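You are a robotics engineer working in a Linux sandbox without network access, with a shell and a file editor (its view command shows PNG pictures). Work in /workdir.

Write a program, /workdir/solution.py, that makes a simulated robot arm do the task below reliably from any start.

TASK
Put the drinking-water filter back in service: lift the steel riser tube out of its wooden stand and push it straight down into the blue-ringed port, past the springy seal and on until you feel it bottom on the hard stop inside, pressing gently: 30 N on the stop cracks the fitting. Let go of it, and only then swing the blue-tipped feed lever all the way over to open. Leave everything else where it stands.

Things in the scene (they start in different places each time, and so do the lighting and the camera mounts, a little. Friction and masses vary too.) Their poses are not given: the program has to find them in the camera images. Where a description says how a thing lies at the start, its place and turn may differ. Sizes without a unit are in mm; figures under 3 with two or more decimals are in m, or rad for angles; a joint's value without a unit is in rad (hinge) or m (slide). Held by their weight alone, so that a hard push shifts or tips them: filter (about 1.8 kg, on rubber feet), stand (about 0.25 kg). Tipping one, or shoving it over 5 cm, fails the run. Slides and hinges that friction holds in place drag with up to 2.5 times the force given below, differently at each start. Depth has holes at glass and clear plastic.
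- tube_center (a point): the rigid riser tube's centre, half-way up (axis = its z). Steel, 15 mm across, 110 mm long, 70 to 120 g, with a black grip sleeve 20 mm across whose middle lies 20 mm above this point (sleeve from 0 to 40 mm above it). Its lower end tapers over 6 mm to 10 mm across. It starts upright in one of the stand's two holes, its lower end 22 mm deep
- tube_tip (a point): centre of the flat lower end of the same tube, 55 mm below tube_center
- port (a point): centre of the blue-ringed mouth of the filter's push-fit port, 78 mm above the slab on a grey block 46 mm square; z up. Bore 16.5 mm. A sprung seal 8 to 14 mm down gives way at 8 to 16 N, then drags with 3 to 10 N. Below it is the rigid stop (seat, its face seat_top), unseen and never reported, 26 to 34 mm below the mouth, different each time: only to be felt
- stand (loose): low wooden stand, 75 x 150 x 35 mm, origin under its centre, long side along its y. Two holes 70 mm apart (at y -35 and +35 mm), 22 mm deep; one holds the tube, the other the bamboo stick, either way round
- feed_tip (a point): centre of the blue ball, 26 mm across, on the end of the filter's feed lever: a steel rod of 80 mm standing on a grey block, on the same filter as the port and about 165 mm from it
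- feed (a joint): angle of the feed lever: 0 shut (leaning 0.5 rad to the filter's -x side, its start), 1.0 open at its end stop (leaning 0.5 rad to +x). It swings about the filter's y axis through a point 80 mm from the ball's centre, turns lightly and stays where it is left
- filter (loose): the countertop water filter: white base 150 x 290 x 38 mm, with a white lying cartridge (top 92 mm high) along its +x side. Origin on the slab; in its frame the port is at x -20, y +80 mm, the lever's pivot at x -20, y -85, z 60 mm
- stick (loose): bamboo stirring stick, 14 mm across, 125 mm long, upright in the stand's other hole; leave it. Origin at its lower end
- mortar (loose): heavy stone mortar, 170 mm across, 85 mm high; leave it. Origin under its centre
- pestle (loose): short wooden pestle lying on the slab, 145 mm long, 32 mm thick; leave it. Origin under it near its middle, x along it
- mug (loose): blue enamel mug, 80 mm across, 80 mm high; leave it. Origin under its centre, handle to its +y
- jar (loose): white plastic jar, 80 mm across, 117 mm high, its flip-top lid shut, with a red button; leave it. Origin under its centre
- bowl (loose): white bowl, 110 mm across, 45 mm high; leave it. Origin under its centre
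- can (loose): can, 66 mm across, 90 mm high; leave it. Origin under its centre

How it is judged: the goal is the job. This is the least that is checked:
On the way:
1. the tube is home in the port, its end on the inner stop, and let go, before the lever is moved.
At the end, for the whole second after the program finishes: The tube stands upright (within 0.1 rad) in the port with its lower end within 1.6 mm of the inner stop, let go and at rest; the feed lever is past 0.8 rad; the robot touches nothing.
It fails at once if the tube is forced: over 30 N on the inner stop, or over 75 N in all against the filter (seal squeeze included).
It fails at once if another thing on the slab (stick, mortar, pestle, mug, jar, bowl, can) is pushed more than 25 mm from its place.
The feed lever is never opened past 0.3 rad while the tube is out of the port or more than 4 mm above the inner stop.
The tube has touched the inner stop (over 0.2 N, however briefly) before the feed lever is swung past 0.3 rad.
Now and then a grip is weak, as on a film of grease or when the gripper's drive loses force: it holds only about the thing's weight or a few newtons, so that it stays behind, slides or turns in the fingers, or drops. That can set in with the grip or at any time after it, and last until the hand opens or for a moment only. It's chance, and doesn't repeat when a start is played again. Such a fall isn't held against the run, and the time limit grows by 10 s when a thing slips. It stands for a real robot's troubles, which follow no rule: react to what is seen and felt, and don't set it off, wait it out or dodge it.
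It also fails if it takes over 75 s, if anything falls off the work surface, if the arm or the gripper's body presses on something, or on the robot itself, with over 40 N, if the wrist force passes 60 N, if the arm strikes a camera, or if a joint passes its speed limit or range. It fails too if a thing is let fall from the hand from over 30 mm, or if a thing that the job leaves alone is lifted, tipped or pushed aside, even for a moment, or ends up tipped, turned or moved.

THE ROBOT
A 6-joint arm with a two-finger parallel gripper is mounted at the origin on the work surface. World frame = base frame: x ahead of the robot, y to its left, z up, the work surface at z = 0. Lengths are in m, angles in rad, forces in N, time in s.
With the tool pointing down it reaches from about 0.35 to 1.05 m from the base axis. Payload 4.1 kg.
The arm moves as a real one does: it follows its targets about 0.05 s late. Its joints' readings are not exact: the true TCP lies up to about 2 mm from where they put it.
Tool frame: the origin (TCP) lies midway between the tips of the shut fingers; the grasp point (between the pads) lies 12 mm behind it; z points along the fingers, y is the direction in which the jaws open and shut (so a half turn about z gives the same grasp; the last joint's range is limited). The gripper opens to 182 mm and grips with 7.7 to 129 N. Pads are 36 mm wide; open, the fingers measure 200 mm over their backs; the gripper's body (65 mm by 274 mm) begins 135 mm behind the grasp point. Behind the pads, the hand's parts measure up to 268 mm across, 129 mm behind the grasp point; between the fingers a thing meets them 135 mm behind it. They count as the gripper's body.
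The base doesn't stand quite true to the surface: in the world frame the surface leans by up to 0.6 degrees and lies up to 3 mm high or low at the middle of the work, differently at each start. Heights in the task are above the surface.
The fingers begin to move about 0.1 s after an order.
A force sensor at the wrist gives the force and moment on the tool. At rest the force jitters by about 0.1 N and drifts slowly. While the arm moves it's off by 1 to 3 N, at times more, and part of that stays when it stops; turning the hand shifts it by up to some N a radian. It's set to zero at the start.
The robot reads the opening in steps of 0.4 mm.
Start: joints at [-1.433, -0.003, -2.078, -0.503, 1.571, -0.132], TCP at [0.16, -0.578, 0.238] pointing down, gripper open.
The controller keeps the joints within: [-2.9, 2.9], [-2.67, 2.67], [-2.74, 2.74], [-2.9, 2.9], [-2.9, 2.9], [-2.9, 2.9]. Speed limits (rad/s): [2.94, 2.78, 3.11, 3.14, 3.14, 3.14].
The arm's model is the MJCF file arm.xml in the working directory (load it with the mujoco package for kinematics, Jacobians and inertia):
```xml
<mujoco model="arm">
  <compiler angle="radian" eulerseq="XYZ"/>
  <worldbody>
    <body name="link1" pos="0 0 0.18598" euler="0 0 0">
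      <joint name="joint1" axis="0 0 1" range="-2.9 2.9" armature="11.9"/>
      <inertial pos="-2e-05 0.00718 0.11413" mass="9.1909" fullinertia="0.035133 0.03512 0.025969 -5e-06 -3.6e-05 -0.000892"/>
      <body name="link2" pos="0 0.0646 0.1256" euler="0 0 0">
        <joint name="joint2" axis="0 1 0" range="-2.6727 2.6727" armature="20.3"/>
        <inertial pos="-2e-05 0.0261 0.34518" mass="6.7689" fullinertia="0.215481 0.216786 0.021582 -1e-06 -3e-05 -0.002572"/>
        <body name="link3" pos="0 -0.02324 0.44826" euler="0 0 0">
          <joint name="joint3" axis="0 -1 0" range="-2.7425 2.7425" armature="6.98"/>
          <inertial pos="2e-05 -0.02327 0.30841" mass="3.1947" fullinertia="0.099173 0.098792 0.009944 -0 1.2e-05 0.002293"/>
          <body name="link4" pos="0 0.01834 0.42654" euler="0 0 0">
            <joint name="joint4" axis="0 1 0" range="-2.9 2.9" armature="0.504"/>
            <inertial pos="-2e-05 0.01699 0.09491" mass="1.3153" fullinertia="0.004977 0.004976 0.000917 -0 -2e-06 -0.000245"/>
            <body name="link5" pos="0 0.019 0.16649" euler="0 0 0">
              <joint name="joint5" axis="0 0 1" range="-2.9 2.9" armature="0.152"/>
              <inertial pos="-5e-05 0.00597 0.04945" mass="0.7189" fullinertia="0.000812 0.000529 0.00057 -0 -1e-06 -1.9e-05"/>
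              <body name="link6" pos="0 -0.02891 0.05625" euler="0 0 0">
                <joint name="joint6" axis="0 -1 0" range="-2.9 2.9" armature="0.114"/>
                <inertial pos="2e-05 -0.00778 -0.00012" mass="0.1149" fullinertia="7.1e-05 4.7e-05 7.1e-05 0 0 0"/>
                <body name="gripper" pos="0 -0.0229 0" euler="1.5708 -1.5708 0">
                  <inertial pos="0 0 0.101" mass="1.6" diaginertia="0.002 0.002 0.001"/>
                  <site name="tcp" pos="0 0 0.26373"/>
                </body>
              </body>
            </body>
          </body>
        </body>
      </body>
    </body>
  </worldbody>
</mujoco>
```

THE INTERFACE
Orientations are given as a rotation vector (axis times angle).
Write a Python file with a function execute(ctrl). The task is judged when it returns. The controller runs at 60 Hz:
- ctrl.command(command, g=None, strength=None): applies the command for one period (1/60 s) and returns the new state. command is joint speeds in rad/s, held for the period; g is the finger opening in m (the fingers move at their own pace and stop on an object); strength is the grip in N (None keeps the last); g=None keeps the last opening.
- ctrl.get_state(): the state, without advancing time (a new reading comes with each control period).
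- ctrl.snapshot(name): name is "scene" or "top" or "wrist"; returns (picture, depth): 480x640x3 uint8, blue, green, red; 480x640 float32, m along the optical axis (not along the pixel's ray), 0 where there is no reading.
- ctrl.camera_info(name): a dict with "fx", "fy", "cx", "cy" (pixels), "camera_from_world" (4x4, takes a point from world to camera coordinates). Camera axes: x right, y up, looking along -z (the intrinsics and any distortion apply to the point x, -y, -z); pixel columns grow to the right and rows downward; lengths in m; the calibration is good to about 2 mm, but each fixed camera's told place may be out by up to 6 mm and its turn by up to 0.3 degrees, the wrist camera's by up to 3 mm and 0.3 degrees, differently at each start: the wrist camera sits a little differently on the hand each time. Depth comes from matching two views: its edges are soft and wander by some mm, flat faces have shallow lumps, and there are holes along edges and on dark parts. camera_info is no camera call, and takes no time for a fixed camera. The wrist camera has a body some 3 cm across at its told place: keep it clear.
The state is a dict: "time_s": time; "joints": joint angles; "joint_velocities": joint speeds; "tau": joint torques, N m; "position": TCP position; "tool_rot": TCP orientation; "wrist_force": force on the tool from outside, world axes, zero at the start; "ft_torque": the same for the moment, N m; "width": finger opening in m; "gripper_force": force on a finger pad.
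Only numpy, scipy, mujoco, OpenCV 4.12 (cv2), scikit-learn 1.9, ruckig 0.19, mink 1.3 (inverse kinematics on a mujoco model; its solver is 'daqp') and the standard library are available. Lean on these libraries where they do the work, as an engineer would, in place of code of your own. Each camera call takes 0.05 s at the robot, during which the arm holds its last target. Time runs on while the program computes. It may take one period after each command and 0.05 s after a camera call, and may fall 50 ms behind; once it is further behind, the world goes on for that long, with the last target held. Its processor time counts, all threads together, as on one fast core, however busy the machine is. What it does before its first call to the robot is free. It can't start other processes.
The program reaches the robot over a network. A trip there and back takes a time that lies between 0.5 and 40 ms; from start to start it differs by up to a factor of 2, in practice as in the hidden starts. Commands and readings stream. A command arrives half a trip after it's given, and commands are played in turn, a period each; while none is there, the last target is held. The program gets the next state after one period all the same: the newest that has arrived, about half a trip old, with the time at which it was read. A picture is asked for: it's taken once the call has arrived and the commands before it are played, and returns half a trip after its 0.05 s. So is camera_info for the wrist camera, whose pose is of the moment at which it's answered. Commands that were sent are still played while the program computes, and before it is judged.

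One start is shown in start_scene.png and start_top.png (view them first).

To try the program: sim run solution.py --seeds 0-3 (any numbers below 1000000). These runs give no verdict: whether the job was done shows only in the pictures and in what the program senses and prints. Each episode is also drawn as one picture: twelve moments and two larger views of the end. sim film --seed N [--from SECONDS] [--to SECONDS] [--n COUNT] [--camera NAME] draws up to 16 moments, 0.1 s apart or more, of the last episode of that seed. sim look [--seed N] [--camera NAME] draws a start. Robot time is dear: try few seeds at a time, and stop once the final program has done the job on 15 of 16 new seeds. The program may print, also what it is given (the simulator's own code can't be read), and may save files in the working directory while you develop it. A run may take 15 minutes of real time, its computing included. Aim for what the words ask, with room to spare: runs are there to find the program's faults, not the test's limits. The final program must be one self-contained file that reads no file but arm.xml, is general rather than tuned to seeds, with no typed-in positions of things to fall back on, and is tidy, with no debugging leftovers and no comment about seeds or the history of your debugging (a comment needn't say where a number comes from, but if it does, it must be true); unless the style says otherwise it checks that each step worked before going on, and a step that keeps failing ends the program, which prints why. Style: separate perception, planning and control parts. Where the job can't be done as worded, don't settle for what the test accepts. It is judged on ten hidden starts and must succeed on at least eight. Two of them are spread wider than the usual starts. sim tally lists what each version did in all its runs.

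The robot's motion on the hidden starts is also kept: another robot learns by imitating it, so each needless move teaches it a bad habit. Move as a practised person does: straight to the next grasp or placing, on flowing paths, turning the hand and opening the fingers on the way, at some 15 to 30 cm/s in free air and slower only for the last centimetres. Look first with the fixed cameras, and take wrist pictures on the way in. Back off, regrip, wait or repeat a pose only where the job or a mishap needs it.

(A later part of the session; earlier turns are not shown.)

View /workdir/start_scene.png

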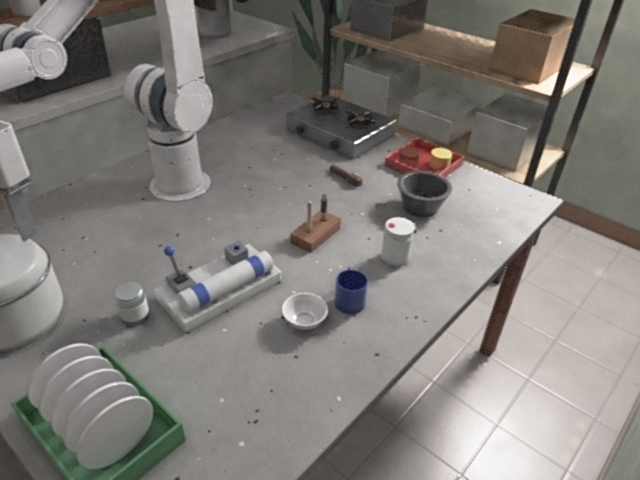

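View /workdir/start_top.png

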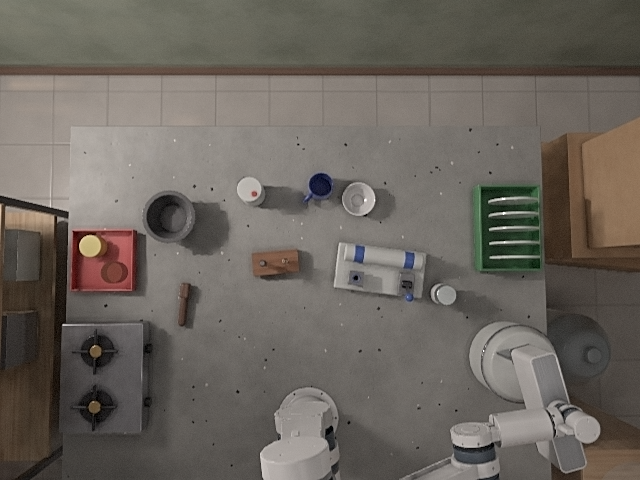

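```bash
cd /workdir; cp solution.py dev/v1_solution.py; cat > solution.py <<'E'
"""Seat the riser tube in the filter's port by feel, then open the feed lever.

Perception  finds the filter and the stand from above, and the tube, the port and the lever
            from the wrist.
Planning    turns these into hand poses and blended, jerk-limited paths.
Control     tracks the paths and makes the force-guarded moves.
Job         strings the steps together, checks each one and recovers from slips and drops.

Units are m, rad, N and s.
"""
from dataclasses import dataclass, replace
from functools import cached_property
from itertools import product

import cv2
import mink
import mujoco
import numpy as np
from ruckig import InputParameter, Ruckig, Trajectory
from scipy.optimize import least_squares
from scipy.spatial import cKDTree
from scipy.spatial.transform import Rotation

cv2.setNumThreads(1)

DT = 1 / 60
X, Y, UP = np.eye(3)
LEVEL = np.array([X, Y])

TUBE_LENGTH, TUBE_RADIUS = 0.110, 0.0075
SLEEVE_LENGTH, SLEEVE_RADIUS, SLEEVE_BELOW_TOP = 0.040, 0.010, 0.035
HOLE_FLOOR, HOLE_OFFSET, STAND_HEIGHT = 0.013, 0.035, 0.035
PORT = np.array([-0.020, 0.080, 0.078])  # in the filter's frame, as is the pivot
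PIVOT = np.array([-0.020, -0.085, 0.060])
RING_RADII = (0.0105, 0.0145)
LEVER_LENGTH, LEVER_LEAN, BALL_RADIUS = 0.080, 0.5, 0.013
PAD_HALF_WIDTH = 0.018


class Failure(Exception):
    """The job cannot go on."""


class Mishap(Exception):
    """A step went wrong in a way that another try may mend."""


# ---------------------------------------------------------------------------------- Geometry

def unit(v):
    return v / np.linalg.norm(v)


def wrap(angle):
    return (angle + np.pi) % (2 * np.pi) - np.pi


def azimuth(v):
    return np.arctan2(v[1], v[0])


def turn(rotvec):
    return Rotation.from_rotvec(rotvec).as_matrix()


def offset_from_segment(points, a, b):
    """Level vectors from the segment a-b to the points."""
    span, rel = (b - a) * [1, 1, 0], (points - a) * [1, 1, 0]
    return rel - np.multiply.outer(np.clip(rel @ span / max(span @ span, 1e-9), 0, 1), span)


class Frame:
    def to_world(self, points):
        return np.asarray(points) @ self.rot.T + self.pos

    def to_local(self, points):
        return (np.asarray(points) - self.pos) @ self.rot


@dataclass
class Pose(Frame):
    pos: np.ndarray
    rot: np.ndarray


@dataclass
class Hand(Frame):
    """A tool pose with level jaws. Yaw points to the camera's side; pitch leans the hand that way."""
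    pos: np.ndarray
    yaw: float
    pitch: float = 0.0

    @cached_property
    def rot(self):
        return turn(self.yaw * UP) @ turn(self.pitch * Y) * [1, -1, -1]

    @property
    def ahead(self):
        return np.array([np.cos(self.yaw), np.sin(self.yaw), 0.0])

    @property
    def vector(self):
        return np.r_[self.pos, self.yaw, self.pitch]

    @staticmethod
    def of(vector):
        return Hand(vector[:3], *vector[3:])

    def moved(self, shift):
        return replace(self, pos=self.pos + shift)

    def at_height(self, z):
        return self.moved((z - self.pos[2]) * UP)


@dataclass
class Tube:
    """The centre of the tube's upper end, and its axis from the tip towards that end."""
    top: np.ndarray
    axis: np.ndarray

    def at(self, below_top):
        return self.top - below_top * self.axis

    @property
    def tip(self):
        return self.at(TUBE_LENGTH)

    @property
    def slant(self):
        """For a tube in the tool frame: the hand pitch that brings it upright."""
        return np.arctan2(-self.axis[0], -self.axis[2])

    def to_world(self, frame):
        return Tube(frame.to_world(self.top), frame.rot @ self.axis)

    def to_local(self, frame):
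        return Tube(frame.to_local(self.top), self.axis @ frame.rot)

    def distance(self, points):
        """Signed distance of points from the tube's surface."""
        rel = self.top - points
        along = rel @ self.axis
        radial = np.sqrt(np.maximum(np.einsum("ij,ij->i", rel, rel) - along ** 2, 0))

        def cylinder(middle, length, radius):
            a, r = np.abs(along - middle) - length / 2, radial - radius
            return np.hypot(np.maximum(a, 0), np.maximum(r, 0)) + np.minimum(np.maximum(a, r), 0)
        return np.minimum(cylinder(TUBE_LENGTH / 2, TUBE_LENGTH, TUBE_RADIUS),
                          cylinder(SLEEVE_BELOW_TOP, SLEEVE_LENGTH, SLEEVE_RADIUS))


def ball_at(angle):
    """The centre of the lever's ball in the filter's frame."""
    return PIVOT + LEVER_LENGTH * (np.sin(angle - LEVER_LEAN) * X + np.cos(angle - LEVER_LEAN) * UP)


def lever_angle(filter_pose, ball):
    rod = filter_pose.to_local(ball) - PIVOT
    return np.arctan2(rod[0], rod[2]) + LEVER_LEAN


# -------------------------------------------------------------------------------- Perception

class View:
    """One colour and depth picture with its camera."""

    def __init__(self, image, depth, info, camera):
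        self.image, self.depth, self.camera = image, depth, camera
        self.focal = np.array([info["fx"], -info["fy"]])
        self.centre = np.array([info["cx"], info["cy"]])

    def project(self, points):
        p = self.camera.to_local(points)
        return self.centre + self.focal * p[..., :2] / -p[..., 2:]

    def points(self, rows, columns):
        rays = np.c_[(np.c_[columns, rows] - self.centre) / self.focal, -np.ones(len(rows))]
        return self.camera.to_world(rays * self.depth[rows, columns, None])

    def cloud(self, around=None, reach=np.inf):
        """World points and their colours: all of them, or those within reach of a point."""
        u0, v0, u1, v1 = 0, 0, None, None
        if around is not None:
            half = 1.3 * self.focal[0] * reach / abs(self.camera.to_local(around)[2])
            pixel = self.project(around)
            u0, v0, u1, v1 = np.maximum(np.r_[pixel - half, pixel + half], 0).astype(int)
        rows, columns = np.nonzero(self.depth[v0:v1, u0:u1])
        rows, columns = rows + v0, columns + u0
        points, colours = self.points(rows, columns), self.image[rows, columns].astype(np.float32)
        near = slice(None) if around is None else np.linalg.norm(points - around, axis=1) < reach
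        return points[near], colours[near]

    def colours(self, grid):
        """The colours seen at a grid of world points."""
        pixels = self.project(grid).astype(np.float32).reshape(-1, grid.shape[-2], 2)
        return cv2.remap(self.image, pixels, None, cv2.INTER_LINEAR).reshape(grid.shape).astype(np.float32)


def warmth(bgr):
    """Positive for wood, negative for blue, near zero for greys."""
    return (bgr[..., 2] - bgr[..., 0]) / (bgr.sum(-1) + 30)


def square_grid(reach, step):
    ticks = np.arange(-round(reach / step), round(reach / step) + 1) * step
    return np.stack(np.meshgrid(ticks, ticks, indexing="ij"), -1)


def thinned(points, count):
    return points[::max(1, len(points) // count)]


class SlabMap:
    """Height above the slab and colour on a grid over the work area, from the top camera."""
    CELL, ORIGIN, SHAPE = 0.005, np.array([0.0, -0.7]), (220, 280)

    def __init__(self, view):
        points, colours = view.cloud()
        self.plane = self._fit_plane(points[::7])
        heights = points[:, 2] - self.level(points)
        cells = np.floor((points[:, :2] - self.ORIGIN) / self.CELL).astype(int)
        keep = (cells >= 0).all(1) & (cells < self.SHAPE).all(1) & (heights > -0.03) & (heights < 0.25)
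        index = np.ravel_multi_index(cells[keep].T, self.SHAPE)
        self.height = self._average(index, heights[keep])
        self.warmth = self._average(index, warmth(colours[keep]))

    @staticmethod
    def _fit_plane(points):
        p = points[(np.abs(points - 0.55 * X) < [0.35, 0.5, 0.03]).all(1)]
        for _ in range(3):
            design = np.c_[p[:, :2], np.ones(len(p))]
            plane = np.linalg.lstsq(design, p[:, 2], rcond=None)[0]
            error = design @ plane - p[:, 2]
            p = p[np.abs(error) < 2.5 * error.std()]
        return plane

    def _average(self, index, values):
        total, count = (np.bincount(index, weights, np.prod(self.SHAPE)).reshape(self.SHAPE).astype(np.float32)
                        for weights in (values, None))
        nearby = cv2.blur(total, (5, 5)) / np.maximum(cv2.blur(count, (5, 5)), 1e-3)
        return np.where(count > 0, total / np.maximum(count, 1), nearby)

    def level(self, points):
        return points[..., :2] @ self.plane[:2] + self.plane[2]

    @cached_property
    def things(self):
        """Points on top of whatever stood on the slab."""
        cells = np.argwhere(cv2.blur(self.height, (3, 3)) > 0.018)
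        xy = self.ORIGIN + (cells + 0.5) * self.CELL
        return np.c_[xy, self.level(xy) + self.height[tuple(cells.T)]]

    def match(self, layer, shape, reach, yaws):
        """The pose in which shape(x, y) best fits a layer, and the share of the shape found there."""
        def best(area, corner, stride, angles):
            grid, fits = square_grid(reach, stride * self.CELL), []
            for yaw in angles:
                x, y = np.moveaxis(grid @ turn(yaw * UP)[:2, :2], -1, 0)
                template = cv2.blur(shape(x, y).astype(np.float32), (3, 3))
                _, peak, _, (j, i) = cv2.minMaxLoc(cv2.matchTemplate(area, template, cv2.TM_CCOEFF))
                cell = corner + stride * (np.array([i, j]) + len(grid) // 2)
                fits.append((peak / template.std(), peak / template.var() / template.size, yaw, cell))
            return max(fits, key=lambda fit: fit[0])[1:]

        _, yaw, cell = best(cv2.blur(layer, (3, 3))[::2, ::2], 0, 2, yaws)
        half = round(reach / self.CELL) + 4
        corner = np.maximum(cell - half, 0)
        area = layer[corner[0]:cell[0] + half + 1, corner[1]:cell[1] + half + 1]
        share, yaw, cell = best(area, corner, 1, yaw + np.linspace(-0.16, 0.16, 9))
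        xy = self.ORIGIN + (cell + 0.5) * self.CELL
        return Pose(np.r_[xy, self.level(xy)], turn(yaw * UP)), share


def filter_heights(x, y):
    """The filter from above as boxes (centre, half sizes, height): cartridge, two blocks, base."""
    boxes = [(0.055, 0.0, 0.026, 0.125, 0.085), (*PORT[:2], 0.023, 0.023, PORT[2]),
             (*PIVOT[:2], 0.033, 0.025, PIVOT[2]), (0.0125, 0.0, 0.075, 0.145, 0.038)]
    return np.select([(abs(x - cx) < hx) & (abs(y - cy) < hy) for cx, cy, hx, hy, _ in boxes],
                     [box[-1] for box in boxes])


def stand_outline(x, y):
    return (abs(x) < 0.0375) & (abs(y) < 0.075)


def find_blue(view, guess, radii, reach, step):
    """The centre of a level blue ring or disc at the height of the guess, or None."""
    r = np.linalg.norm(square_grid(radii[1] + 0.005, step), axis=-1)
    template = np.clip(np.minimum(r - radii[0], radii[1] - r) / 0.002 + 0.5, 0, 1).astype(np.float32)
    grid = guess + square_grid(reach + radii[1] + 0.005, step) @ LEVEL
    blue = np.maximum(view.colours(grid) @ np.float32([1, 0, -1]), 0)
    _, peak, _, (j, i) = cv2.minMaxLoc(cv2.matchTemplate(blue, template, cv2.TM_CCOEFF))
    contrast = peak / template.var() / template.size
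    return grid[i + len(r) // 2, j + len(r) // 2] if contrast > 5 else None


def find_filter(view, slab):
    """The filter's pose from its relief, sharpened by its blue ring and ball."""
    rough, share = slab.match(np.clip(slab.height, 0, 0.09), filter_heights, 0.17, np.arange(-np.pi, np.pi, 0.14))
    if share < 0.6:
        raise Failure("the filter is not in sight")
    port = find_blue(view, rough.to_world(PORT), RING_RADII, 0.02, 0.001)
    ball = find_blue(view, rough.to_world(ball_at(0)), (-1, BALL_RADIUS), 0.03, 0.001)
    if port is None or ball is None:
        return rough
    rot = turn((azimuth(ball - port) - azimuth(ball_at(0) - PORT)) * UP)
    return Pose(port - rot @ PORT, rot)


def find_holes(view, slab):
    """The floors of the stand's two holes, the one with the greyer rod in it first."""
    wood = np.clip((slab.warmth - np.median(slab.warmth)) / 0.12, 0, 1) * (abs(slab.height - STAND_HEIGHT) < 0.018)
    stand, share = slab.match(wood.astype(np.float32), stand_outline, 0.1, np.arange(0, np.pi, 0.14))
    if share < 0.35:
        raise Failure("the stand is not in sight")
    heights = np.linspace(0.5, 1, 6) * TUBE_LENGTH
    rod = square_grid(0.008, 0.002) @ LEVEL + heights[:, None, None, None] * UP
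    holes = stand.to_world([[0, -HOLE_OFFSET, HOLE_FLOOR], [0, HOLE_OFFSET, HOLE_FLOOR]])
    return sorted(holes, key=lambda hole: np.percentile(warmth(view.colours(hole + rod)), 20))


def jaw_offset(view, hand, opening):
    """How far to one side of the tool's axis the wrist camera sees the middle of the open jaws."""
    p = hand.to_local(view.cloud(hand.pos, 0.7 * opening)[0])
    faces = [p[(np.abs(p - [0, side * opening / 2, -0.04]) < [0.012, 0.008, 0.028]).all(1), 1] for side in (-1, 1)]
    return np.mean([np.median(face) for face in faces]) if min(map(len, faces)) > 100 else 0.0


def support(tube, points, tolerance=0.0015):
    """About the number of points on the tube's surface."""
    return np.exp(-(tube.distance(points) / tolerance) ** 2).sum()


def fit_tube(points, guess, shifts, turns=()):
    """The tube that best fits the points, moved from the guess along and about the given axes."""
    def candidate(x):
        tilt = sum((angle * np.cross(axis, guess.axis) for angle, axis in zip(x[len(shifts):], turns)), 0)
        axis = unit(guess.axis + tilt / SLEEVE_LENGTH)
        return Tube(guess.at(SLEEVE_BELOW_TOP) + x[:len(shifts)] @ shifts + SLEEVE_BELOW_TOP * axis, axis)

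    near = thinned(points[guess.distance(points) < 0.006], 400)
    if len(near) < 50:
        return None
    fit = least_squares(lambda x: candidate(x).distance(near), np.zeros(len(shifts) + len(turns)),
                        loss="cauchy", f_scale=0.0007, x_scale=0.002, xtol=1e-3, ftol=1e-3, max_nfev=20)
    return candidate(fit.x) if np.mean(np.abs(fit.fun) < 0.0015) > 0.5 else None


def find_standing_tube(view, guess):
    """An upright tube whose flat steel top shows near that of the guess, or None."""
    points, colours = view.cloud(guess.top, 0.032)
    if len(points) < 100:
        return None
    face = np.abs(points[:, 2] - np.sort(points[:, 2])[-40]) < 0.003
    if face.sum() < 60 or np.median(warmth(colours[face])) > 0.06:
        return None
    rough = Tube(np.median(points[face], axis=0), UP)
    return fit_tube(view.cloud(rough.at(0.02), 0.035)[0], rough, np.eye(3))


def find_held_tube(view, hand, guess):
    """The tube between the pads, in the tool frame, however it has slid or turned; or None."""
    points = hand.to_local(view.cloud(hand.pos, TUBE_LENGTH)[0])
    points = points[np.abs(points[:, 1]) < 0.0045]
    sample, in_plane = thinned(points, 250), np.array([X, UP])
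    guess = Tube(guess.top * [1, 0, 1], unit(guess.axis * [1, 0, 1]))
    tube = fit_tube(points, guess, in_plane, [Y])
    if tube is not None and support(tube, sample) > 0.6 * np.sum(tube.distance(sample) < 0.02):
        return tube
    pinch = guess.top + guess.axis * ((-0.012 * UP - guess.top) @ guess.axis)
    options = (Tube(pinch + across * X + along * axis, axis)
               for axis in [turn(angle * Y) @ guess.axis for angle in np.arange(-0.8, 0.81, 0.08)]
               for along, across in product(np.arange(-0.012, 0.075, 0.004), (-0.004, 0.0, 0.004)))
    return fit_tube(points, max(options, key=lambda t: support(t, sample, 0.0025)), in_plane, [Y])


def find_new_dark_spots(before, after, slab):
    """(brightness ratio, place) of sleeve-sized spots that a fixed camera sees newly darkened."""
    old, new = (cv2.GaussianBlur(v.image.sum(-1, dtype=np.float32), (0, 0), 0.8) + 15 for v in (before, after))
    ratio = new / old / np.median((new / old)[::4, ::4])
    tall = (after.depth > 0) & (before.depth - after.depth > 0.09)
    hidden = cv2.dilate(cv2.morphologyEx(tall.astype(np.uint8), cv2.MORPH_OPEN, np.ones((2, 2))), np.ones((9, 9)))
    count, labels, stats, _ = cv2.connectedComponentsWithStats(((ratio < 0.55) & (hidden == 0)).astype(np.uint8))
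    spots = []
    for label in np.flatnonzero(stats[1:count, cv2.CC_STAT_AREA] >= 15) + 1:
        rows, columns = np.nonzero((labels == label) & (before.depth > 0))
        if len(rows) == 0:
            continue
        place = np.median(before.points(rows, columns), axis=0)
        area = len(rows) * (np.median(before.depth[rows, columns]) / before.focal[0]) ** 2
        if area < 3 * SLEEVE_LENGTH * 2 * SLEEVE_RADIUS and -0.02 < place[2] - slab.level(place) < 0.1:
            spots.append((np.percentile(ratio[rows, columns], 25), place))
    return spots


def find_lying_tube(view, place):
    """A fallen tube whose black sleeve lies near a place, or None."""
    points, colours = view.cloud(place, 0.045)
    if len(points) < 200:
        return None
    brightness = colours.sum(1)
    dark = points[brightness < np.percentile(brightness, [3, 60]) @ [0.7, 0.3]]
    crowd = cKDTree(dark).query_ball_point(dark, 0.02, return_length=True)
    sleeve = dark[np.linalg.norm(dark - dark[np.argmax(crowd)], axis=1) < 0.03].mean(0)
    sleeve += 0.8 * SLEEVE_RADIUS * unit(sleeve - view.camera.pos)
    points = view.cloud(sleeve, 0.09)[0]
    sample = thinned(points, 2500)
    axes = [turn(heading * UP) @ turn(-rise * Y) @ X
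            for heading, rise in product(np.arange(0, 2 * np.pi, 0.1), np.arange(-0.9, 0.91, 0.15))]
    tube = max((Tube(sleeve + SLEEVE_BELOW_TOP * axis, axis) for axis in axes),
               key=lambda t: support(t, sample, 0.003))
    for _ in range(2):
        tube = tube and fit_tube(points[points[:, 2] > min(tube.top[2], tube.tip[2]) - 0.003], tube, np.eye(3),
                                 [UP, unit(np.cross(UP, tube.axis))])
    return tube


def find_port(view, guess):
    """The centre of the port's mouth in a wrist picture, or None."""
    port = find_blue(view, guess, RING_RADII, 0.025, 0.001)
    if port is None:
        return None
    points = view.cloud(port, 0.028)[0]
    r = np.linalg.norm((points - port)[:, :2], axis=1)
    face = points[(r > 0.012) & (r < 0.019), 2]
    if len(face) < 50:
        return None
    sight = port - view.camera.pos
    return find_blue(view, port + sight * (np.median(face) - port[2]) / sight[2], RING_RADII, 0.003, 0.0002)


def find_ball(view, filter_pose):
    """The centre of the lever's ball, at any angle, in a wrist picture; or None."""
    highest = filter_pose.to_world(ball_at(LEVER_LEAN))
    points, colours = view.cloud(highest, 0.07)
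    ball = thinned(points[(warmth(colours) < -0.08) & (points[:, 2] > highest[2] - 0.025)], 300)
    if len(ball) < 80:
        return None
    start = np.median(ball, axis=0)
    start += 0.7 * BALL_RADIUS * unit(start - view.camera.pos)
    return least_squares(lambda centre: np.linalg.norm(ball - centre, axis=1) - BALL_RADIUS, start,
                         loss="cauchy", f_scale=0.0005, max_nfev=12).x


# ---------------------------------------------------------------------------------- Planning

FAST, STEADY, SLOW, CREEP = 0.28, 0.15, 0.06, 0.010
OPENING, NARROW_OPENING = 0.056, 0.036
GRIP_BELOW_TOP = 0.044
CARRY_CLEARANCE = 0.035  # the tube can slide nearly this far before the jaws feel it
PICK_SLANT = np.pi / 4  # between the fingers and a fallen tube: the hand leans as much once it is upright


@dataclass
class Leg:
    """A straight move. The next one sets off when only the blend is left to go."""
    goal: Hand
    speed: float = FAST
    blend: float = 0.0


def progress(length, speed):
    """The share of a jerk-limited move that is done after each period."""
    move, trajectory, accel = InputParameter(1), Trajectory(1), min(0.8, 5 * speed)
    move.target_position, move.max_velocity = [length], [speed]
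    move.max_acceleration, move.max_jerk = [accel], [6 * accel]
    Ruckig(1).calculate(move, trajectory)
    times = np.minimum(np.arange(1, trajectory.duration / DT + 1) * DT, trajectory.duration)
    return np.array([trajectory.at_time(t)[0][0] for t in times]) / length


def plan_path(start, legs):
    """One hand vector per period, the sum of the overlapping legs."""
    parts, begin, last = [], 0, start.vector
    for leg in legs:
        change = leg.goal.vector - last
        length = max(np.linalg.norm(change[:3]), 0.25 * np.linalg.norm(change[3:]), 1e-5)
        done = progress(length, leg.speed)
        parts.append((begin, done, change))
        begin, last = begin + np.count_nonzero((1 - done) * length > leg.blend), leg.goal.vector
    count = max(begin + len(done) for begin, done, _ in parts)
    return start.vector + sum(np.outer(np.pad(done, (begin, count - begin - len(done)), constant_values=(0, 1)), change)
                              for begin, done, change in parts)


def wrist_yaw(yaw, place):
    """The same heading, counted so that the last joint stays within half a turn of its middle."""
    return azimuth(place) + wrap(yaw - azimuth(place))


def jaw_yaw(heading, place, current):
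    """Of the two yaws along a heading, the nearer one that the last joint allows at a place."""
    options = [wrist_yaw(heading + half, place) for half in (0, np.pi)]
    return min(options, key=lambda yaw: (abs(yaw - azimuth(place)) > 2.6, abs(yaw - current)))


def hand_for(held, tip, yaw, pitch):
    """The hand pose that puts the tip of a held tube at a place."""
    return Hand(tip - Hand(tip, yaw, pitch).rot @ held.tip, yaw, pitch)


def crossing_legs(start, goal, height):
    """Legs across the slab that keep a height at first and stay away from the arm's own base."""
    line = np.linspace(start.vector, goal.vector, 21)
    radii = np.linalg.norm(line[:, :2], axis=1)
    k = np.clip(np.argmin(radii), 7, 13)
    via = Hand.of(line[k]).moved(line[k, :3] * max(0.0, 0.41 / radii[k] - 1)).at_height(height)
    return [Leg(via, blend=0.07), Leg(goal)]


def hop_legs(start, goal, things, hang):
    """Legs up, over whatever is in the way of something hanging below the hand, and down."""
    in_way = np.linalg.norm(offset_from_segment(things, start.pos, goal.pos), axis=1) < 0.04 + hang / 2
    height = max(goal.pos[2], things[in_way, 2].max(initial=0.0) + hang + CARRY_CLEARANCE, start.pos[2])
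    return [Leg(start.at_height(height), STEADY, 0.03), Leg(goal.at_height(height), blend=0.03), Leg(goal, STEADY)]


def draw_legs(start, goal, stick):
    """Legs that draw the tube straight out of the stand and carry it off, round the stick."""
    top = start.at_height(goal.pos[2])
    legs = [Leg(start.moved(0.026 * UP), SLOW, 0.008), Leg(top, blend=0.04)]
    aside = offset_from_segment(stick, start.pos, goal.pos)
    if np.linalg.norm(aside) < 0.04:
        legs.append(Leg(replace(top, pos=stick - 0.055 * unit(aside + 1e-6)).at_height(goal.pos[2]), blend=0.04))
    return legs + [Leg(goal)]


def pad_on_ball(filter_pose, angle, yaw):
    """The open hand with one pad behind the ball. It climbs as the ball turns, so as to roll, not rub."""
    shift = (OPENING / 2 - BALL_RADIUS) * X - (0.007 + BALL_RADIUS * (1 - angle)) * UP
    return Hand(filter_pose.to_world(ball_at(angle) + shift), yaw)


def lever_path(filter_pose, start, first, last):
    """The hand's arc between two lever angles, eased in from its present pose."""
    done = progress(LEVER_LENGTH * (last - first), 0.09)
    arc = np.array([pad_on_ball(filter_pose, angle, start.yaw).vector for angle in first + done * (last - first)])
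    return arc + np.outer(np.clip(1 - 2 * done, 0, 1), start.vector - pad_on_ball(filter_pose, first, start.yaw).vector)


class Kinematics:
    """Differential inverse kinematics of the tool point, within the joints' limits."""

    def __init__(self, model, joints):
        self.config = mink.Configuration(model, joints)
        self.task = mink.FrameTask("tcp", "site", position_cost=1.0, orientation_cost=0.5)
        self.limits = [mink.ConfigurationLimit(model, min_distance_from_limits=0.03),
                       mink.VelocityLimit(model, {f"joint{i}": 2.0 for i in range(1, 7)})]

    def advance(self, hand, dt):
        self.task.set_target(mink.SE3.from_rotation_and_translation(mink.SO3.from_matrix(hand.rot), hand.pos))
        speeds = mink.solve_ik(self.config, [self.task], dt, "daqp", damping=1e-6, limits=self.limits)
        self.config.integrate_inplace(speeds, dt)
        return speeds

    def reaches(self, hand):
        """Whether the arm takes a pose with its wrist clear of the slab and of its own base."""
        bearing = azimuth(hand.pos)
        if abs(bearing - hand.yaw) > 2.75:
            return False
        self.config.update(np.array([bearing, 0.0, -2.1, -0.5, np.pi / 2, bearing - hand.yaw]))
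        for _ in range(10):
            self.advance(hand, 0.15)
        wrist = self.config.data.body("link4").xpos
        return (np.linalg.norm(self.task.compute_error(self.config)) < 0.001 and abs(self.config.q[3]) < 1.7
                and (np.abs(self.config.q[[2, 5]]) < [2.66, 2.8]).all()
                and wrist[2] > 0.19 and (wrist[2] > 0.28 or np.linalg.norm(wrist[:2]) > 0.22))


def descent_is_clear(hand, obstacles):
    """Whether the narrowly opened hand can come straight down to a pose."""
    near = obstacles[np.linalg.norm(obstacles - hand.pos, axis=1) < 0.35]
    for lift in np.arange(0, 0.15, 0.015):
        x, y, z = hand.to_local(near - lift * UP).T
        fingers = (abs(x) < PAD_HALF_WIDTH + 0.003) & (abs(y) < NARROW_OPENING / 2 + 0.012 - 0.15 * z) & (z < 0.002)
        body = (abs(x) < 0.05) & (abs(y) < 0.155) & (z < -0.125)
        if np.count_nonzero(fingers | body) > 3:
            return False
    return True


def lying_grasp(tube, slant, below_top):
    """The hand at a slant to a fallen tube, with the pads' lowest corner a sleeve's radius under its axis."""
    side, lean = np.sign(slant), np.arccos(tube.axis[2])
    pitch = slant - side * lean
    pos = tube.at(below_top) + (PAD_HALF_WIDTH * abs(np.sin(pitch)) - SLEEVE_RADIUS) * UP
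    return Hand(pos, wrist_yaw(azimuth(-side * tube.axis), pos), pitch)


def choose_lying_grasp(tube, obstacles, kinematics):
    """A slanted grasp from which the tube can be righted, or else one from above to move it by."""
    lean = np.arccos(tube.axis[2])
    options = [(PICK_SLANT, 0.050), (PICK_SLANT + 0.2, 0.046)]
    options += [(side * lean, below_top) for below_top in (0.040, 0.025, 0.055, 0.085, 0.010) for side in (1, -1)]
    for slant, below_top in options:
        hand = lying_grasp(tube, slant, below_top)
        if descent_is_clear(hand, obstacles) and kinematics.reaches(hand):
            return hand
    return None


def choose_laydown(held, start, slab, kinematics):
    """The hand pose that lays the tube on free slab, turned so that a slanted grasp will reach it."""
    side, occupied = np.sign(held.slant), cKDTree(slab.things[:, :2])
    options = []
    for radius, bearing, twist in product(np.arange(0.42, 0.73, 0.03), np.arange(-0.8, 0.81, 0.08), (-2.1, -1.7, 1.7, 2.1)):
        middle, axis = radius * np.r_[np.cos(bearing), np.sin(bearing), 0], -Hand(UP, bearing + twist).ahead
        tube = Tube(middle + (slab.level(middle) + SLEEVE_RADIUS) * UP + TUBE_LENGTH / 2 * axis, axis)
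        yaw = wrist_yaw(azimuth(-side * axis), middle)
        options.append((np.linalg.norm(middle - start.pos) + 0.15 * abs(yaw - start.yaw), tube, yaw))
    for _, tube, yaw in sorted(options, key=lambda option: option[0]):
        if occupied.query(np.linspace(tube.top, tube.tip, 4)[:, :2])[0].min() < 0.055:
            continue
        hand = hand_for(held, tube.tip, yaw, held.slant - side * np.pi / 2)
        poses = (lying_grasp(tube, PICK_SLANT, 0.050), hand)
        if all(descent_is_clear(p, slab.things) for p in poses) and all(map(kinematics.reaches, poses)):
            return hand
    return None


# ----------------------------------------------------------------------------------- Control

class ServoLead:
    """Leads the joints' targets by what friction and inertia would make them lag.

    Without it a joint that reverses stands still for some 10 mrad. The constants model the arm's
    own PID servo and its joints; those of all but the fifth joint are fitted to logged torques.
    """
    KP = np.array([4500, 6300, 3260, 1160, 500, 400])
    KD = np.array([360, 450, 170, 30, 6, 4.3])
    DRY = np.array([30, 23.2, 18.6, 5.8, 1.5, 1.2])
    VISCOUS = np.array([40, 36.5, 18.7, 2.6, 0.7, 0.5])
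    SAG = np.array([0, -0.46, 0.6, -0.28, 0, 0]) * 1e-3  # target less reading, at rest at the start
    INTEGRAL_RATE, INTEGRAL_SPEED, INTEGRAL_FORCE = 4.0, 0.3, 4.0  # it integrates only when slow and free
    REVERSAL = 0.0003

    def __init__(self, model, state):
        self.model, self.data = model, mujoco.MjData(model)
        self.data.qpos = state["joints"]
        mujoco.mj_forward(model, self.data)
        self.integral = state["tau"] - self.data.qfrc_bias
        self.sliding = np.clip(self.integral / self.DRY, -1, 1)
        self.lead, self.speeds = np.zeros(6), np.zeros(6)

    def command(self, joints, speeds, idle, force):
        self.sliding = np.clip(self.sliding + speeds * DT / self.REVERSAL, -1, 1)
        self.data.qpos, inertial = joints, np.zeros(6)
        mujoco.mj_forward(self.model, self.data)
        mujoco.mj_mulM(self.model, self.data, inertial, np.clip((speeds - self.speeds) / DT, -3, 3))
        torque = self.DRY * self.sliding + self.VISCOUS * speeds + inertial
        extra = (torque - self.integral - self.KP * self.lead) / (self.KD + self.KP * DT)
        self.lead, self.speeds = self.lead + extra * DT, speeds
        if np.abs(speeds + extra).max() < self.INTEGRAL_SPEED and np.linalg.norm(force) < self.INTEGRAL_FORCE:
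            self.integral += self.INTEGRAL_RATE * self.KP * self.lead * (DT + min(idle, 0.2))
        return speeds + extra

    def stick(self):
        """Stop paying for friction, which then holds the joints where they are."""
        self.sliding[:], self.speeds = 0, np.zeros(6)


class Arm:
    GRIP_FORCE, BUMP_FORCE = 60.0, 25.0

    def __init__(self, model, ctrl):
        self.ctrl, self.state = ctrl, ctrl.get_state()
        self.servo = ServoLead(model, self.state)
        self.kinematics = Kinematics(model, self.state["joints"] + ServoLead.SAG)
        self.target = Hand(self.pose.pos, azimuth(self.pose.rot[:, 0]))
        self.velocity, self.opening, self.last_step = np.zeros(5), None, self.state["time_s"]
        self.wrist_info = ctrl.camera_info("wrist")
        told = self._camera_pose(self.wrist_info)
        self.mount = Pose(self.pose.to_local(told.pos), self.pose.rot.T @ told.rot)

    @property
    def pose(self):
        return Pose(np.array(self.state["position"]), Rotation.from_rotvec(self.state["tool_rot"]).as_matrix())

    @property
    def force(self):
        return np.array(self.state["wrist_force"])

    @property
    def width(self):
        return self.state["width"]

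    @staticmethod
    def _camera_pose(info):
        matrix = np.linalg.inv(info["camera_from_world"])
        return Pose(matrix[:3, 3], matrix[:3, :3])

    def look(self, name="wrist"):
        image, depth = self.ctrl.snapshot(name)
        self.state = self.ctrl.get_state()
        if name != "wrist":
            info = self.ctrl.camera_info(name)
            return View(image, depth, info, self._camera_pose(info))
        hand = self.pose
        return View(image, depth, self.wrist_info, Pose(hand.to_world(self.mount.pos), hand.rot @ self.mount.rot))

    def step(self, target):
        self.velocity, self.target = (target.vector - self.target.vector) / DT, target
        speeds = self.kinematics.advance(target, DT)
        idle = self.ctrl.get_state()["time_s"] - self.last_step
        command = self.servo.command(self.kinematics.config.q, speeds, idle, self.force)
        self.state = self.ctrl.command(command, self.opening, self.GRIP_FORCE)
        self.last_step = self.state["time_s"]

    def hold(self, seconds, until=lambda: False):
        for _ in range(round(seconds / DT)):
            if until():
                break
            self.step(self.target)

    def brake(self):
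        velocity = self.velocity
        for share in np.linspace(1, 0, 3 + round(np.linalg.norm(velocity[:3]) / 1.2 / DT))[1:]:
            self.step(Hand.of(self.target.vector + share * velocity * DT))

    def stop_dead(self):
        self.servo.stick()
        self.hold(4 * DT)

    def follow(self, path, end_speed=0.0):
        """Track a path until it has slowed to end_speed. A bump or a slip in the jaws breaks it off."""
        speeds = np.linalg.norm(np.diff(path, axis=0, prepend=[self.target.vector])[:, :3], axis=1) / DT
        count = np.flatnonzero(speeds >= min(end_speed, speeds.max()))[-1] + 1
        width, force = self.width, self.force
        for vector in path[:count]:
            self.step(Hand.of(vector))
            if np.linalg.norm(self.force - force) > self.BUMP_FORCE:
                self.stop_dead()
                raise Mishap("the hand bumped into something")
            if self.opening == 0 and self.width < width - 0.0025:
                self.brake()
                self.hold(0.15)
                raise Mishap("the tube slipped in the fingers")

    def move(self, *legs, end_speed=0.0):
        self.follow(plan_path(self.target, legs), end_speed)

    def feel(self, direction, reach, zero, threshold=2.5):
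        """Creep on until something resists, and tell whether it did."""
        resisted = 0
        for _ in range(round(reach / CREEP / DT)):
            self.step(self.target.moved(direction * CREEP * DT))
            resisted = resisted + 1 if (zero - self.force) @ direction > threshold else 0
            if resisted == 2:
                break
        self.stop_dead()
        return resisted == 2

    def grip(self):
        self.opening = 0.0
        self.hold(0.15)
        self.hold(0.8, lambda: self.state["gripper_force"] > 0.8 * self.GRIP_FORCE)
        self.hold(3 * DT)

    def release(self, opening):
        clear = min(opening - 0.002, self.width + 0.012)
        self.opening = opening
        self.hold(0.8, lambda: self.width > clear)
        if self.width <= clear:
            raise Failure("the fingers do not open")


class Push:
    """The straight push into the port, yielding sideways, until something firm is felt."""
    PAST_RIM, PAST_SEAL, STOP_ZONE, DEEPEST = 0.005, 0.019, 0.023, 0.0375  # depths of the tip
    ENTRY_SPEED, STOP_SPEED = 0.018, 0.006
    RIM_FORCE, JAM_FORCE = 12.0, 24.0
    LEAST_SEAL_FORCE, MOST_DRAG = 5.5, 10.0
    STOP_PRESS, LEAST_STOP_FORCE = 7.0, 14.5  # on top of the seal's drag; in all
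    YIELD, YIELD_FROM = 0.0006, 1.5  # m/s per N of side force beyond this

    def __init__(self, arm, port, held, zero):
        self.arm, self.port, self.held, self.zero = arm, port, held, zero

    @property
    def depth(self):
        return (self.port - self.arm.pose.to_world(self.held.tip))[2]

    def run(self):
        """Whether the push ended against resistance, rather than by going further than it could."""
        speed, drags, peak = max(0.0, -self.arm.velocity[2]), [], 0.0
        seal_ahead, firm = self.depth < self.PAST_RIM, False
        for _ in range(round(8 / DT)):
            depth, force = self.depth, self.arm.force - self.zero
            peak = max(peak, force[2])
            if self.PAST_SEAL < depth < self.STOP_ZONE:
                drags.append(force[2])
            firm = force[2] > self._limit(depth, drags)
            if firm or depth > self.DEEPEST or (seal_ahead and depth > self.STOP_ZONE and peak < self.LEAST_SEAL_FORCE):
                break
            wanted = np.interp(depth, [self.PAST_SEAL, self.STOP_ZONE], [self.ENTRY_SPEED, self.STOP_SPEED])
            wanted = min(wanted, np.interp(force[2], [12, self.JAM_FORCE], [self.ENTRY_SPEED, 0.003]))
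            speed += 0.3 * (wanted - speed)
            side = force * [1, 1, 0]
            give = self.YIELD * side * (1 - self.YIELD_FROM / max(np.linalg.norm(side), self.YIELD_FROM))
            self.arm.step(self.arm.target.moved((give - speed * UP) * DT))
        self.arm.stop_dead()
        return firm

    def _limit(self, depth, drags):
        if depth < self.PAST_RIM:
            return self.RIM_FORCE
        if depth < self.STOP_ZONE:
            return self.JAM_FORCE
        drag = np.median(drags) if len(drags) > 5 else self.MOST_DRAG
        return np.clip(drag + self.STOP_PRESS, self.LEAST_STOP_FORCE, self.JAM_FORCE)


# --------------------------------------------------------------------------------------- Job

class Job:
    TRIES = 7

    def __init__(self, ctrl):
        model = mujoco.MjModel.from_xml_path("arm.xml")
        self.planner = Kinematics(model, model.qpos0)
        self.arm = Arm(model, ctrl)
        self.held = None  # the tube in the tool frame
        self.zero = np.zeros(3)  # the force reading when nothing is touched

    def run(self):
        self.survey()
        self.persist("seat the tube", self.seat_tube)
        self.let_go()
        self.persist("open the feed", self.open_feed)

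    def persist(self, what, step):
        for _ in range(self.TRIES):
            try:
                return step()
            except Mishap as mishap:
                print(f"{self.arm.state['time_s']:.1f} s: {mishap}")
        raise Failure(f"could not {what} in {self.TRIES} tries")

    @property
    def port(self):
        return self.filter.to_world(PORT)

    @property
    def tube(self):
        return self.held.to_world(self.arm.pose)

    def in_port(self, tube):
        offset = self.port - tube.tip
        return offset[2] > Push.PAST_RIM and np.linalg.norm(offset[:2]) < 0.012

    def in_stand(self, tube):
        return np.linalg.norm(tube.tip - self.hole) < 0.012

    def survey(self):
        arm = self.arm
        self.first_views = {name: arm.look(name) for name in ("top", "scene")}
        arm.mount.pos[1] -= jaw_offset(arm.look(), arm.pose, arm.width)
        top = self.first_views["top"]
        self.slab = SlabMap(top)
        self.filter = find_filter(top, self.slab)
        self.hole, self.stick = find_holes(top, self.slab)
        self.sockets = [self.hole, self.stick]  # where to look for the tube standing upright
        self.aligned = False

    def upright_yaw(self, place):
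        """Jaws along the lever's swing, so that the hand need not turn again after the grasp."""
        return jaw_yaw(azimuth(self.filter.rot[:, 1]), place, self.arm.target.yaw)

    def hop(self, goal):
        hang = 0.0 if self.held is None else np.linalg.norm(self.held.tip)
        self.arm.move(*hop_legs(self.arm.target, goal, self.slab.things, hang))

    def seat_tube(self):
        arm = self.arm
        if self.held is not None and arm.width < TUBE_RADIUS:
            self.sockets = [s for s in (self.hole, self.port - 0.012 * UP)
                            if np.linalg.norm((s - arm.pose.pos)[:2]) < 0.06]
            self.held = None
        if self.held is None:
            self.fetch_tube()
        else:
            self.check_grip(arm.look())
        if abs(self.held.slant) > PICK_SLANT + 0.35 or self.held.slant < -0.5:
            self.lay_down()
            self.fetch_tube()
        if not self.in_port(self.tube):
            self.bring_to_port()
        self.push_home()

    def fetch_tube(self):
        self.arm.opening = OPENING
        while self.sockets:
            tube = self.look_into(self.sockets.pop(0))
            if tube is not None:
                self.sockets = [tube.tip]
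                return self.grasp_standing(tube)
        self.grasp_fallen(*self.search())

    def look_into(self, socket):
        arm, guess = self.arm, Tube(socket + TUBE_LENGTH * UP, UP)
        hover = Hand(guess.top + 0.04 * UP, self.upright_yaw(socket))
        if np.linalg.norm(hover.pos - arm.target.pos) > 0.3:
            arm.move(*crossing_legs(arm.target, hover, max(arm.target.pos[2], hover.pos[2])))
        else:
            arm.move(Leg(arm.target.at_height(max(arm.target.pos[2], hover.pos[2])), blend=0.01), Leg(hover))
        arm.hold(0.5, lambda: arm.width > NARROW_OPENING)
        tube = find_standing_tube(arm.look(), guess)
        if tube is not None and not self.aligned:
            self.align_survey(socket, tube.tip)
        return tube

    def align_survey(self, surveyed, seen):
        """Carry the top camera's error at the tube over to all else that it found."""
        stick = self.stick if surveyed is self.hole else self.hole
        error = seen - surveyed
        self.hole, self.stick, self.aligned = seen, stick + error, True
        self.filter.pos += error
        self.slab.things[:] += error

    def grasp_standing(self, tube):
        arm = self.arm
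        arm.move(Leg(replace(arm.target, pos=tube.top + 0.005 * UP), STEADY, 0.03),
                 Leg(replace(arm.target, pos=tube.at(GRIP_BELOW_TOP)), STEADY))
        self.grip(tube)

    def grip(self, tube):
        arm = self.arm
        arm.grip()
        if not 1.6 * TUBE_RADIUS < arm.width < 2.4 * SLEEVE_RADIUS:
            arm.release(OPENING)
            raise Mishap("the fingers did not close on the tube")
        self.held = tube.to_local(arm.pose)

    def check_grip(self, view):
        """Measure the tube in the hand afresh, and tell how far its top has moved."""
        seen = find_held_tube(view, self.arm.pose, self.held)
        if seen is None:
            raise Mishap("the tube cannot be made out in the hand")
        moved, self.held = np.linalg.norm(seen.top - self.held.top), seen
        return moved

    def over_port(self, height, yaw):
        """The hand that holds the tube upright with its tip at a height over the mouth."""
        pitch = self.arm.target.pitch
        return hand_for(self.held, self.port + height * UP, yaw,
                        pitch if abs(pitch - self.held.slant) < 0.025 else self.held.slant)

    def bring_to_port(self):
        arm, bearing = self.arm, azimuth(self.port)
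        if self.held.slant > 0.3:
            yaw = bearing + np.copysign(1.3, arm.target.yaw - bearing)
        else:
            yaw = self.upright_yaw(self.port)
        lookout = self.over_port(CARRY_CLEARANCE, yaw)
        lookout = lookout.moved(-0.035 * lookout.ahead)
        if self.in_stand(self.tube):
            arm.move(*draw_legs(arm.target, lookout, self.stick))
        else:
            self.hop(lookout)
        view = arm.look()
        self.zero = arm.force
        self.check_grip(view)
        if abs(self.held.slant - arm.target.pitch) > 0.3:
            raise Mishap("the tube has turned in the fingers")
        port = find_port(view, self.port)
        if port is None:
            raise Mishap("the port cannot be made out")
        self.filter.pos += port - self.port
        arm.move(Leg(self.over_port(0.018, yaw), 0.1, 0.016), Leg(self.over_port(0.002, yaw), 0.04),
                 end_speed=Push.ENTRY_SPEED)

    def push_home(self):
        arm = self.arm
        height = (self.tube.tip - self.port)[2]
        if self.in_port(self.tube) and abs(self.held.slant - arm.target.pitch) > 0.025:
            arm.move(Leg(self.over_port(height, arm.target.yaw), 0.03))
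        firm = Push(arm, self.port, self.held, self.zero).run()
        slipped = self.check_grip(arm.look()) > 0.003
        depth = (self.port - self.tube.tip)[2]
        if firm and not slipped and depth > Push.STOP_ZONE:
            print(f"{arm.state['time_s']:.1f} s: the tube is on the stop, {1000 * depth:.1f} mm deep")
            return
        if (slipped or not firm) and self.in_port(self.tube):
            self.regrip()
            raise Mishap(f"the fingers slid down the tube with it {1000 * depth:.0f} mm deep")
        arm.move(Leg(arm.target.moved((max(depth, 0) + 0.01) * UP), 0.04))
        raise Mishap(f"the tube caught {1000 * depth:.0f} mm deep")

    def regrip(self):
        """Take the tube afresh by its sleeve where it stands in the port."""
        arm, tube = self.arm, self.tube
        arm.release(2 * SLEEVE_RADIUS + 0.008)
        arm.move(Leg(replace(arm.target, pos=tube.at(GRIP_BELOW_TOP)), STEADY))
        self.held, self.sockets, self.zero = None, [tube.tip], arm.force
        self.grip(tube)

    def search(self):
        """A fallen tube and the wrist picture of it. The fixed cameras say where to look."""
        arm, tried = self.arm, []
        arm.hold(0.4)  # a tube that has just fallen is still bouncing
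        for swing in (0.0, 0.5, -1.0):
            if swing:
                pos = turn(swing * np.copysign(1, azimuth(self.port) - azimuth(arm.target.pos)) * UP) @ arm.target.pos
                self.hop(Hand(pos, self.upright_yaw(pos)).at_height(0.28))
            spots = sum((find_new_dark_spots(before, arm.look(name), self.slab)
                         for name, before in self.first_views.items()), [])
            for _, place in sorted(spots, key=lambda spot: spot[0]):
                if not 0.25 < np.linalg.norm(place[:2]) < 1.0 or any(np.linalg.norm(place - p) < 0.03 for p in tried):
                    continue
                tried.append(place)
                found = self.look_at_fallen(place)
                if found is not None:
                    return found
        self.sockets = [self.hole, self.port - 0.012 * UP]
        raise Mishap("the tube is nowhere to be seen")

    def look_at_fallen(self, place):
        arm = self.arm
        hover = Hand(place, arm.target.yaw).at_height(0.19)
        hover = hover.moved(-0.05 * hover.ahead)
        hover.pos[:2] *= max(1.0, 0.38 / np.linalg.norm(hover.pos[:2]))
        self.hop(hover)
        view = arm.look()
        tube = find_lying_tube(view, place)
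        return tube and (tube, view)

    def grasp_fallen(self, tube, view):
        arm = self.arm
        seen = thinned(view.cloud(tube.at(TUBE_LENGTH / 2), 0.15)[0], 15000)
        seen = seen[(tube.distance(seen) > 0.006) & (seen[:, 2] > min(tube.top[2], tube.tip[2]) - 0.002)
                    & (seen[:, 2] < arm.pose.pos[2] - 0.04)]
        far = self.slab.things[tube.distance(self.slab.things) > 0.07]
        hand = choose_lying_grasp(tube, np.vstack([seen, far]), self.planner)
        if hand is None:
            raise Failure("the tube has fallen where the hand cannot get at it")
        arm.opening = NARROW_OPENING
        arm.move(Leg(hand.at_height(max(0.16, hand.pos[2] + 0.08)), blend=0.02), Leg(hand.moved(0.005 * UP), STEADY))
        if arm.feel(-UP, 0.008, arm.force):
            arm.move(Leg(arm.target.moved(0.001 * UP), SLOW))
        self.grip(tube)

    def lay_down(self):
        """Put the tube on the slab where it can be taken at the right slant."""
        arm = self.arm
        hand = choose_laydown(self.held, arm.target, self.slab, self.planner)
        if hand is None:
            raise Failure("there is no room to lay the tube down for a better grasp")
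        self.hop(hand.moved(0.010 * UP))
        arm.feel(-UP, 0.022, arm.force)
        arm.release(NARROW_OPENING)
        self.held, self.sockets = None, []

    def let_go(self):
        arm = self.arm
        arm.release(OPENING)
        self.held = None
        beside = pad_on_ball(self.filter, -0.13, self.upright_yaw(self.filter.to_world(PIVOT)))
        if abs(arm.target.pitch) < 0.2 and abs(beside.yaw - arm.target.yaw) < 0.2:
            arm.move(Leg(beside))
        else:
            out = arm.target.moved(-0.07 * arm.target.rot[:, 2])
            arm.move(Leg(out, STEADY, 0.02), Leg(beside.at_height(out.pos[2] + 0.02), blend=0.02), Leg(beside, STEADY))

    def find_lever(self):
        ball = find_ball(self.arm.look(), self.filter)
        if ball is None:
            raise Mishap("the lever's ball cannot be made out")
        return ball, lever_angle(self.filter, ball)

    def open_feed(self):
        arm = self.arm
        ball, angle = self.find_lever()
        angle = 0.0 if angle < 0.15 else angle
        self.filter.pos += ball - self.filter.to_world(ball_at(angle))
        if arm.target.pos[2] > ball[2]:
            beside = pad_on_ball(self.filter, angle - 0.13, arm.target.yaw)
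            arm.move(Leg(beside.at_height(arm.target.pos[2]), STEADY, 0.005), Leg(beside, STEADY))
        zero = arm.force
        arm.follow(lever_path(self.filter, arm.target, min(angle, 0.95) - 0.13, 0.96), CREEP)
        arm.feel(unit(arm.velocity[:3]), 0.010, zero)
        back = arm.target.moved(-0.008 * self.filter.rot[:, 0])
        arm.move(Leg(back, 0.1, 0.006), Leg(back.moved(0.045 * UP), STEADY))
        _, angle = self.find_lever()
        if angle < 0.93:
            raise Mishap(f"the lever stopped short, at {angle:.2f} rad")
        print(f"{arm.state['time_s']:.1f} s: the feed is open, the lever at {angle:.2f} rad")


def execute(ctrl):
    try:
        Job(ctrl).run()
    except (Failure, Mishap) as reason:
        print(f"Stopped: {reason}")
E
cat > dev/t4.py <<'E'
import sys;sys.path.insert(0,'dev')
from ld import *
def V(im,d,info,*a): return View(im,d,info,Arm._camera_pose(info))
def T(f,*a):
    t=time.process_time();r=f(*a);return r,round(time.process_time()-t,3)
for f in sorted(glob.glob('data/g*')):
    o=pickle.load(open(f,'rb'));top=V(*o['top'])
    slab=SlabMap(top);F=find_filter(top,slab);H=find_holes(top,slab);s=o['state']
    print(F.pos,azimuth(F.rot[:,0]),H[0],jaw_offset(V(*o['wrist']),Pose(s['position'],Rotation.from_rotvec(s['tool_rot']).as_matrix()),s['width']),len(slab.things))
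for f in sorted(glob.glob('data/e1*')):
    o=pickle.load(open(f,'rb'));S=o['shots']
    for k in ('h1','h2','h3'): print(k,T(find_standing_tube,V(*S[k]),Tube(o['hole']+.123*UP,UP)))
    print(T(find_port,V(*S['p1']),o['port']))
for f in sorted(glob.glob('data/r*')):
    L,S=load(f);print(f)
    print(T(find_standing_tube,S[2][0],Tube(S[2][1].pos-.04*UP,UP)))
    for k in(3,4):
        for g in (Tube(-.044*UP,-UP),Tube(-.03*UP,-UP),Tube(-.06*UP,-UP),Tube(-.044*UP+.008*X,unit(-UP+.3*X)),Tube(-.049*UP,-UP),Tube(-.044*UP+.002*X,unit(-UP+.08*X))): print(k,T(find_held_tube,S[k][0],S[k][1],g))
E
OMP_NUM_THREADS=1 python dev/t4.py
```

```text
[ 0.4954 -0.2645 -0.0018] -0.2906104113898286 [0.4177 0.3364 0.0147] 0.000746890190045639 9513
[ 0.6025 -0.1075  0.0018] -0.2415926535897905 [0.4081 0.287  0.0166] 0.00046879829326097744 9547
[ 0.5848 -0.1798  0.0025] 0.27666711992907733 [0.3972 0.2239 0.0196] -0.002269442212194245 9326
[ 0.5019 -0.2158 -0.0056] 0.048507918057618005 [0.4666 0.1213 0.0068] -0.0001688531822659073 9637
[ 0.6533 -0.1456  0.0055] -0.24739672410000657 [0.4663 0.2015 0.0194] -0.00020509082349375735 9265
[ 0.6254 -0.1612  0.0013] -0.12632068892139506 [0.3505 0.31   0.0186] 0.0007749305596398692 9466
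[ 0.5675 -0.1075  0.0017] -0.10159265358979039 [0.6329 0.206  0.0145] 0.0005005936257027263 9505
[ 0.5565 -0.2275 -0.0004] -0.1615926535897907 [0.4972 0.2689 0.0162] -0.0006605498297097626 9638
h1 (Tube(top=array([0.4089, 0.3293, 0.1294]), axis=array([0., 0., 1.])), 0.007)
h2 (Tube(top=array([0.4084, 0.3292, 0.1287]), axis=array([0., 0., 1.])), 0.005)
h3 (Tube(top=array([0.4086, 0.3302, 0.1293]), axis=array([0., 0., 1.])), 0.004)
(array([ 0.4951, -0.1828,  0.0823]), 0.009)
h1 (Tube(top=array([0.4085, 0.2178, 0.1257]), axis=array([0., 0., 1.])), 0.005)
h2 (Tube(top=array([0.408 , 0.2175, 0.125 ]), axis=array([0., 0., 1.])), 0.004)
h3 (Tube(top=array([0.4076, 0.2165, 0.1247]), axis=array([0., 0., 1.])), 0.004)
(array([ 0.551 , -0.1144,  0.0802]), 0.007)
data/r218977082.pkl
(Tube(top=array([0.4062, 0.2165, 0.1249]), axis=array([0., 0., 1.])), 0.005)
3 (Tube(top=array([-0.001 ,  0.    , -0.0442]), axis=array([-0.0143,  0.    , -0.9999])), 0.035)
3 (Tube(top=array([-0.001 ,  0.    , -0.0442]), axis=array([-0.0143,  0.    , -0.9999])), 0.082)
3 (Tube(top=array([-0.001 ,  0.    , -0.0442]), axis=array([-0.0143,  0.    , -0.9999])), 0.08)
3 (Tube(top=array([-0.001 ,  0.    , -0.0442]), axis=array([-0.0149,  0.    , -0.9999])), 0.022)
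3 (Tube(top=array([-0.001 ,  0.    , -0.0442]), axis=array([-0.0144,  0.    , -0.9999])), 0.021)
3 (Tube(top=array([-0.001 ,  0.    , -0.0442]), axis=array([-0.0144,  0.    , -0.9999])), 0.023)
4 (Tube(top=array([-0.0008,  0.    , -0.0443]), axis=array([-0.0112,  0.    , -0.9999])), 0.019)
4 (Tube(top=array([-0.0008,  0.    , -0.0443]), axis=array([-0.0112,  0.    , -0.9999])), 0.077)
4 (Tube(top=array([-0.0008,  0.    , -0.0443]), axis=array([-0.0112,  0.    , -0.9999])), 0.075)
4 (Tube(top=array([-0.0004,  0.    , -0.0443]), axis=array([ 0.0105,  0.    , -0.9999])), 0.022)
4 (Tube(top=array([-0.0009,  0.    , -0.0443]), axis=array([-0.0116,  0.    , -0.9999])), 0.022)
4 (Tube(top=array([-0.0008,  0.    , -0.0443]), axis=array([-0.0076,  0.    , -1.    ])), 0.021)
data/r218979129.pkl
(Tube(top=array([0.4105, 0.3294, 0.1292]), axis=array([0., 0., 1.])), 0.005)
3 (Tube(top=array([ 0.0001,  0.    , -0.0441]), axis=array([ 0.0024,  0.    , -1.    ])), 0.024)
3 (Tube(top=array([ 0.0001,  0.    , -0.0441]), axis=array([ 0.0024,  0.    , -1.    ])), 0.073)
3 (Tube(top=array([ 0.0001,  0.    , -0.0441]), axis=array([ 0.0024,  0.    , -1.    ])), 0.069)
3 (Tube(top=array([ 0.0003,  0.    , -0.0441]), axis=array([ 0.0154,  0.    , -0.9999])), 0.017)
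3 (Tube(top=array([ 0.0001,  0.    , -0.0441]), axis=array([ 0.0023,  0.    , -1.    ])), 0.02)
3 (Tube(top=array([ 0.0001,  0.    , -0.0441]), axis=array([ 0.0023,  0.    , -1.    ])), 0.018)
4 (Tube(top=array([-0.0001,  0.    , -0.044 ]), axis=array([-0.0145,  0.    , -0.9999])), 0.018)
4 (Tube(top=array([-0.0001,  0.    , -0.044 ]), axis=array([-0.0145,  0.    , -0.9999])), 0.074)
4 (Tube(top=array([-0.0001,  0.    , -0.044 ]), axis=array([-0.0145,  0.    , -0.9999])), 0.075)
4 (Tube(top=array([-0.0001,  0.    , -0.044 ]), axis=array([-0.0184,  0.    , -0.9998])), 0.078)
4 (Tube(top=array([-0.0001,  0.    , -0.044 ]), axis=array([-0.0145,  0.    , -0.9999])), 0.018)
4 (Tube(top=array([ 0.   ,  0.   , -0.044]), axis=array([-0.0102,  0.    , -0.9999])), 0.018)
```

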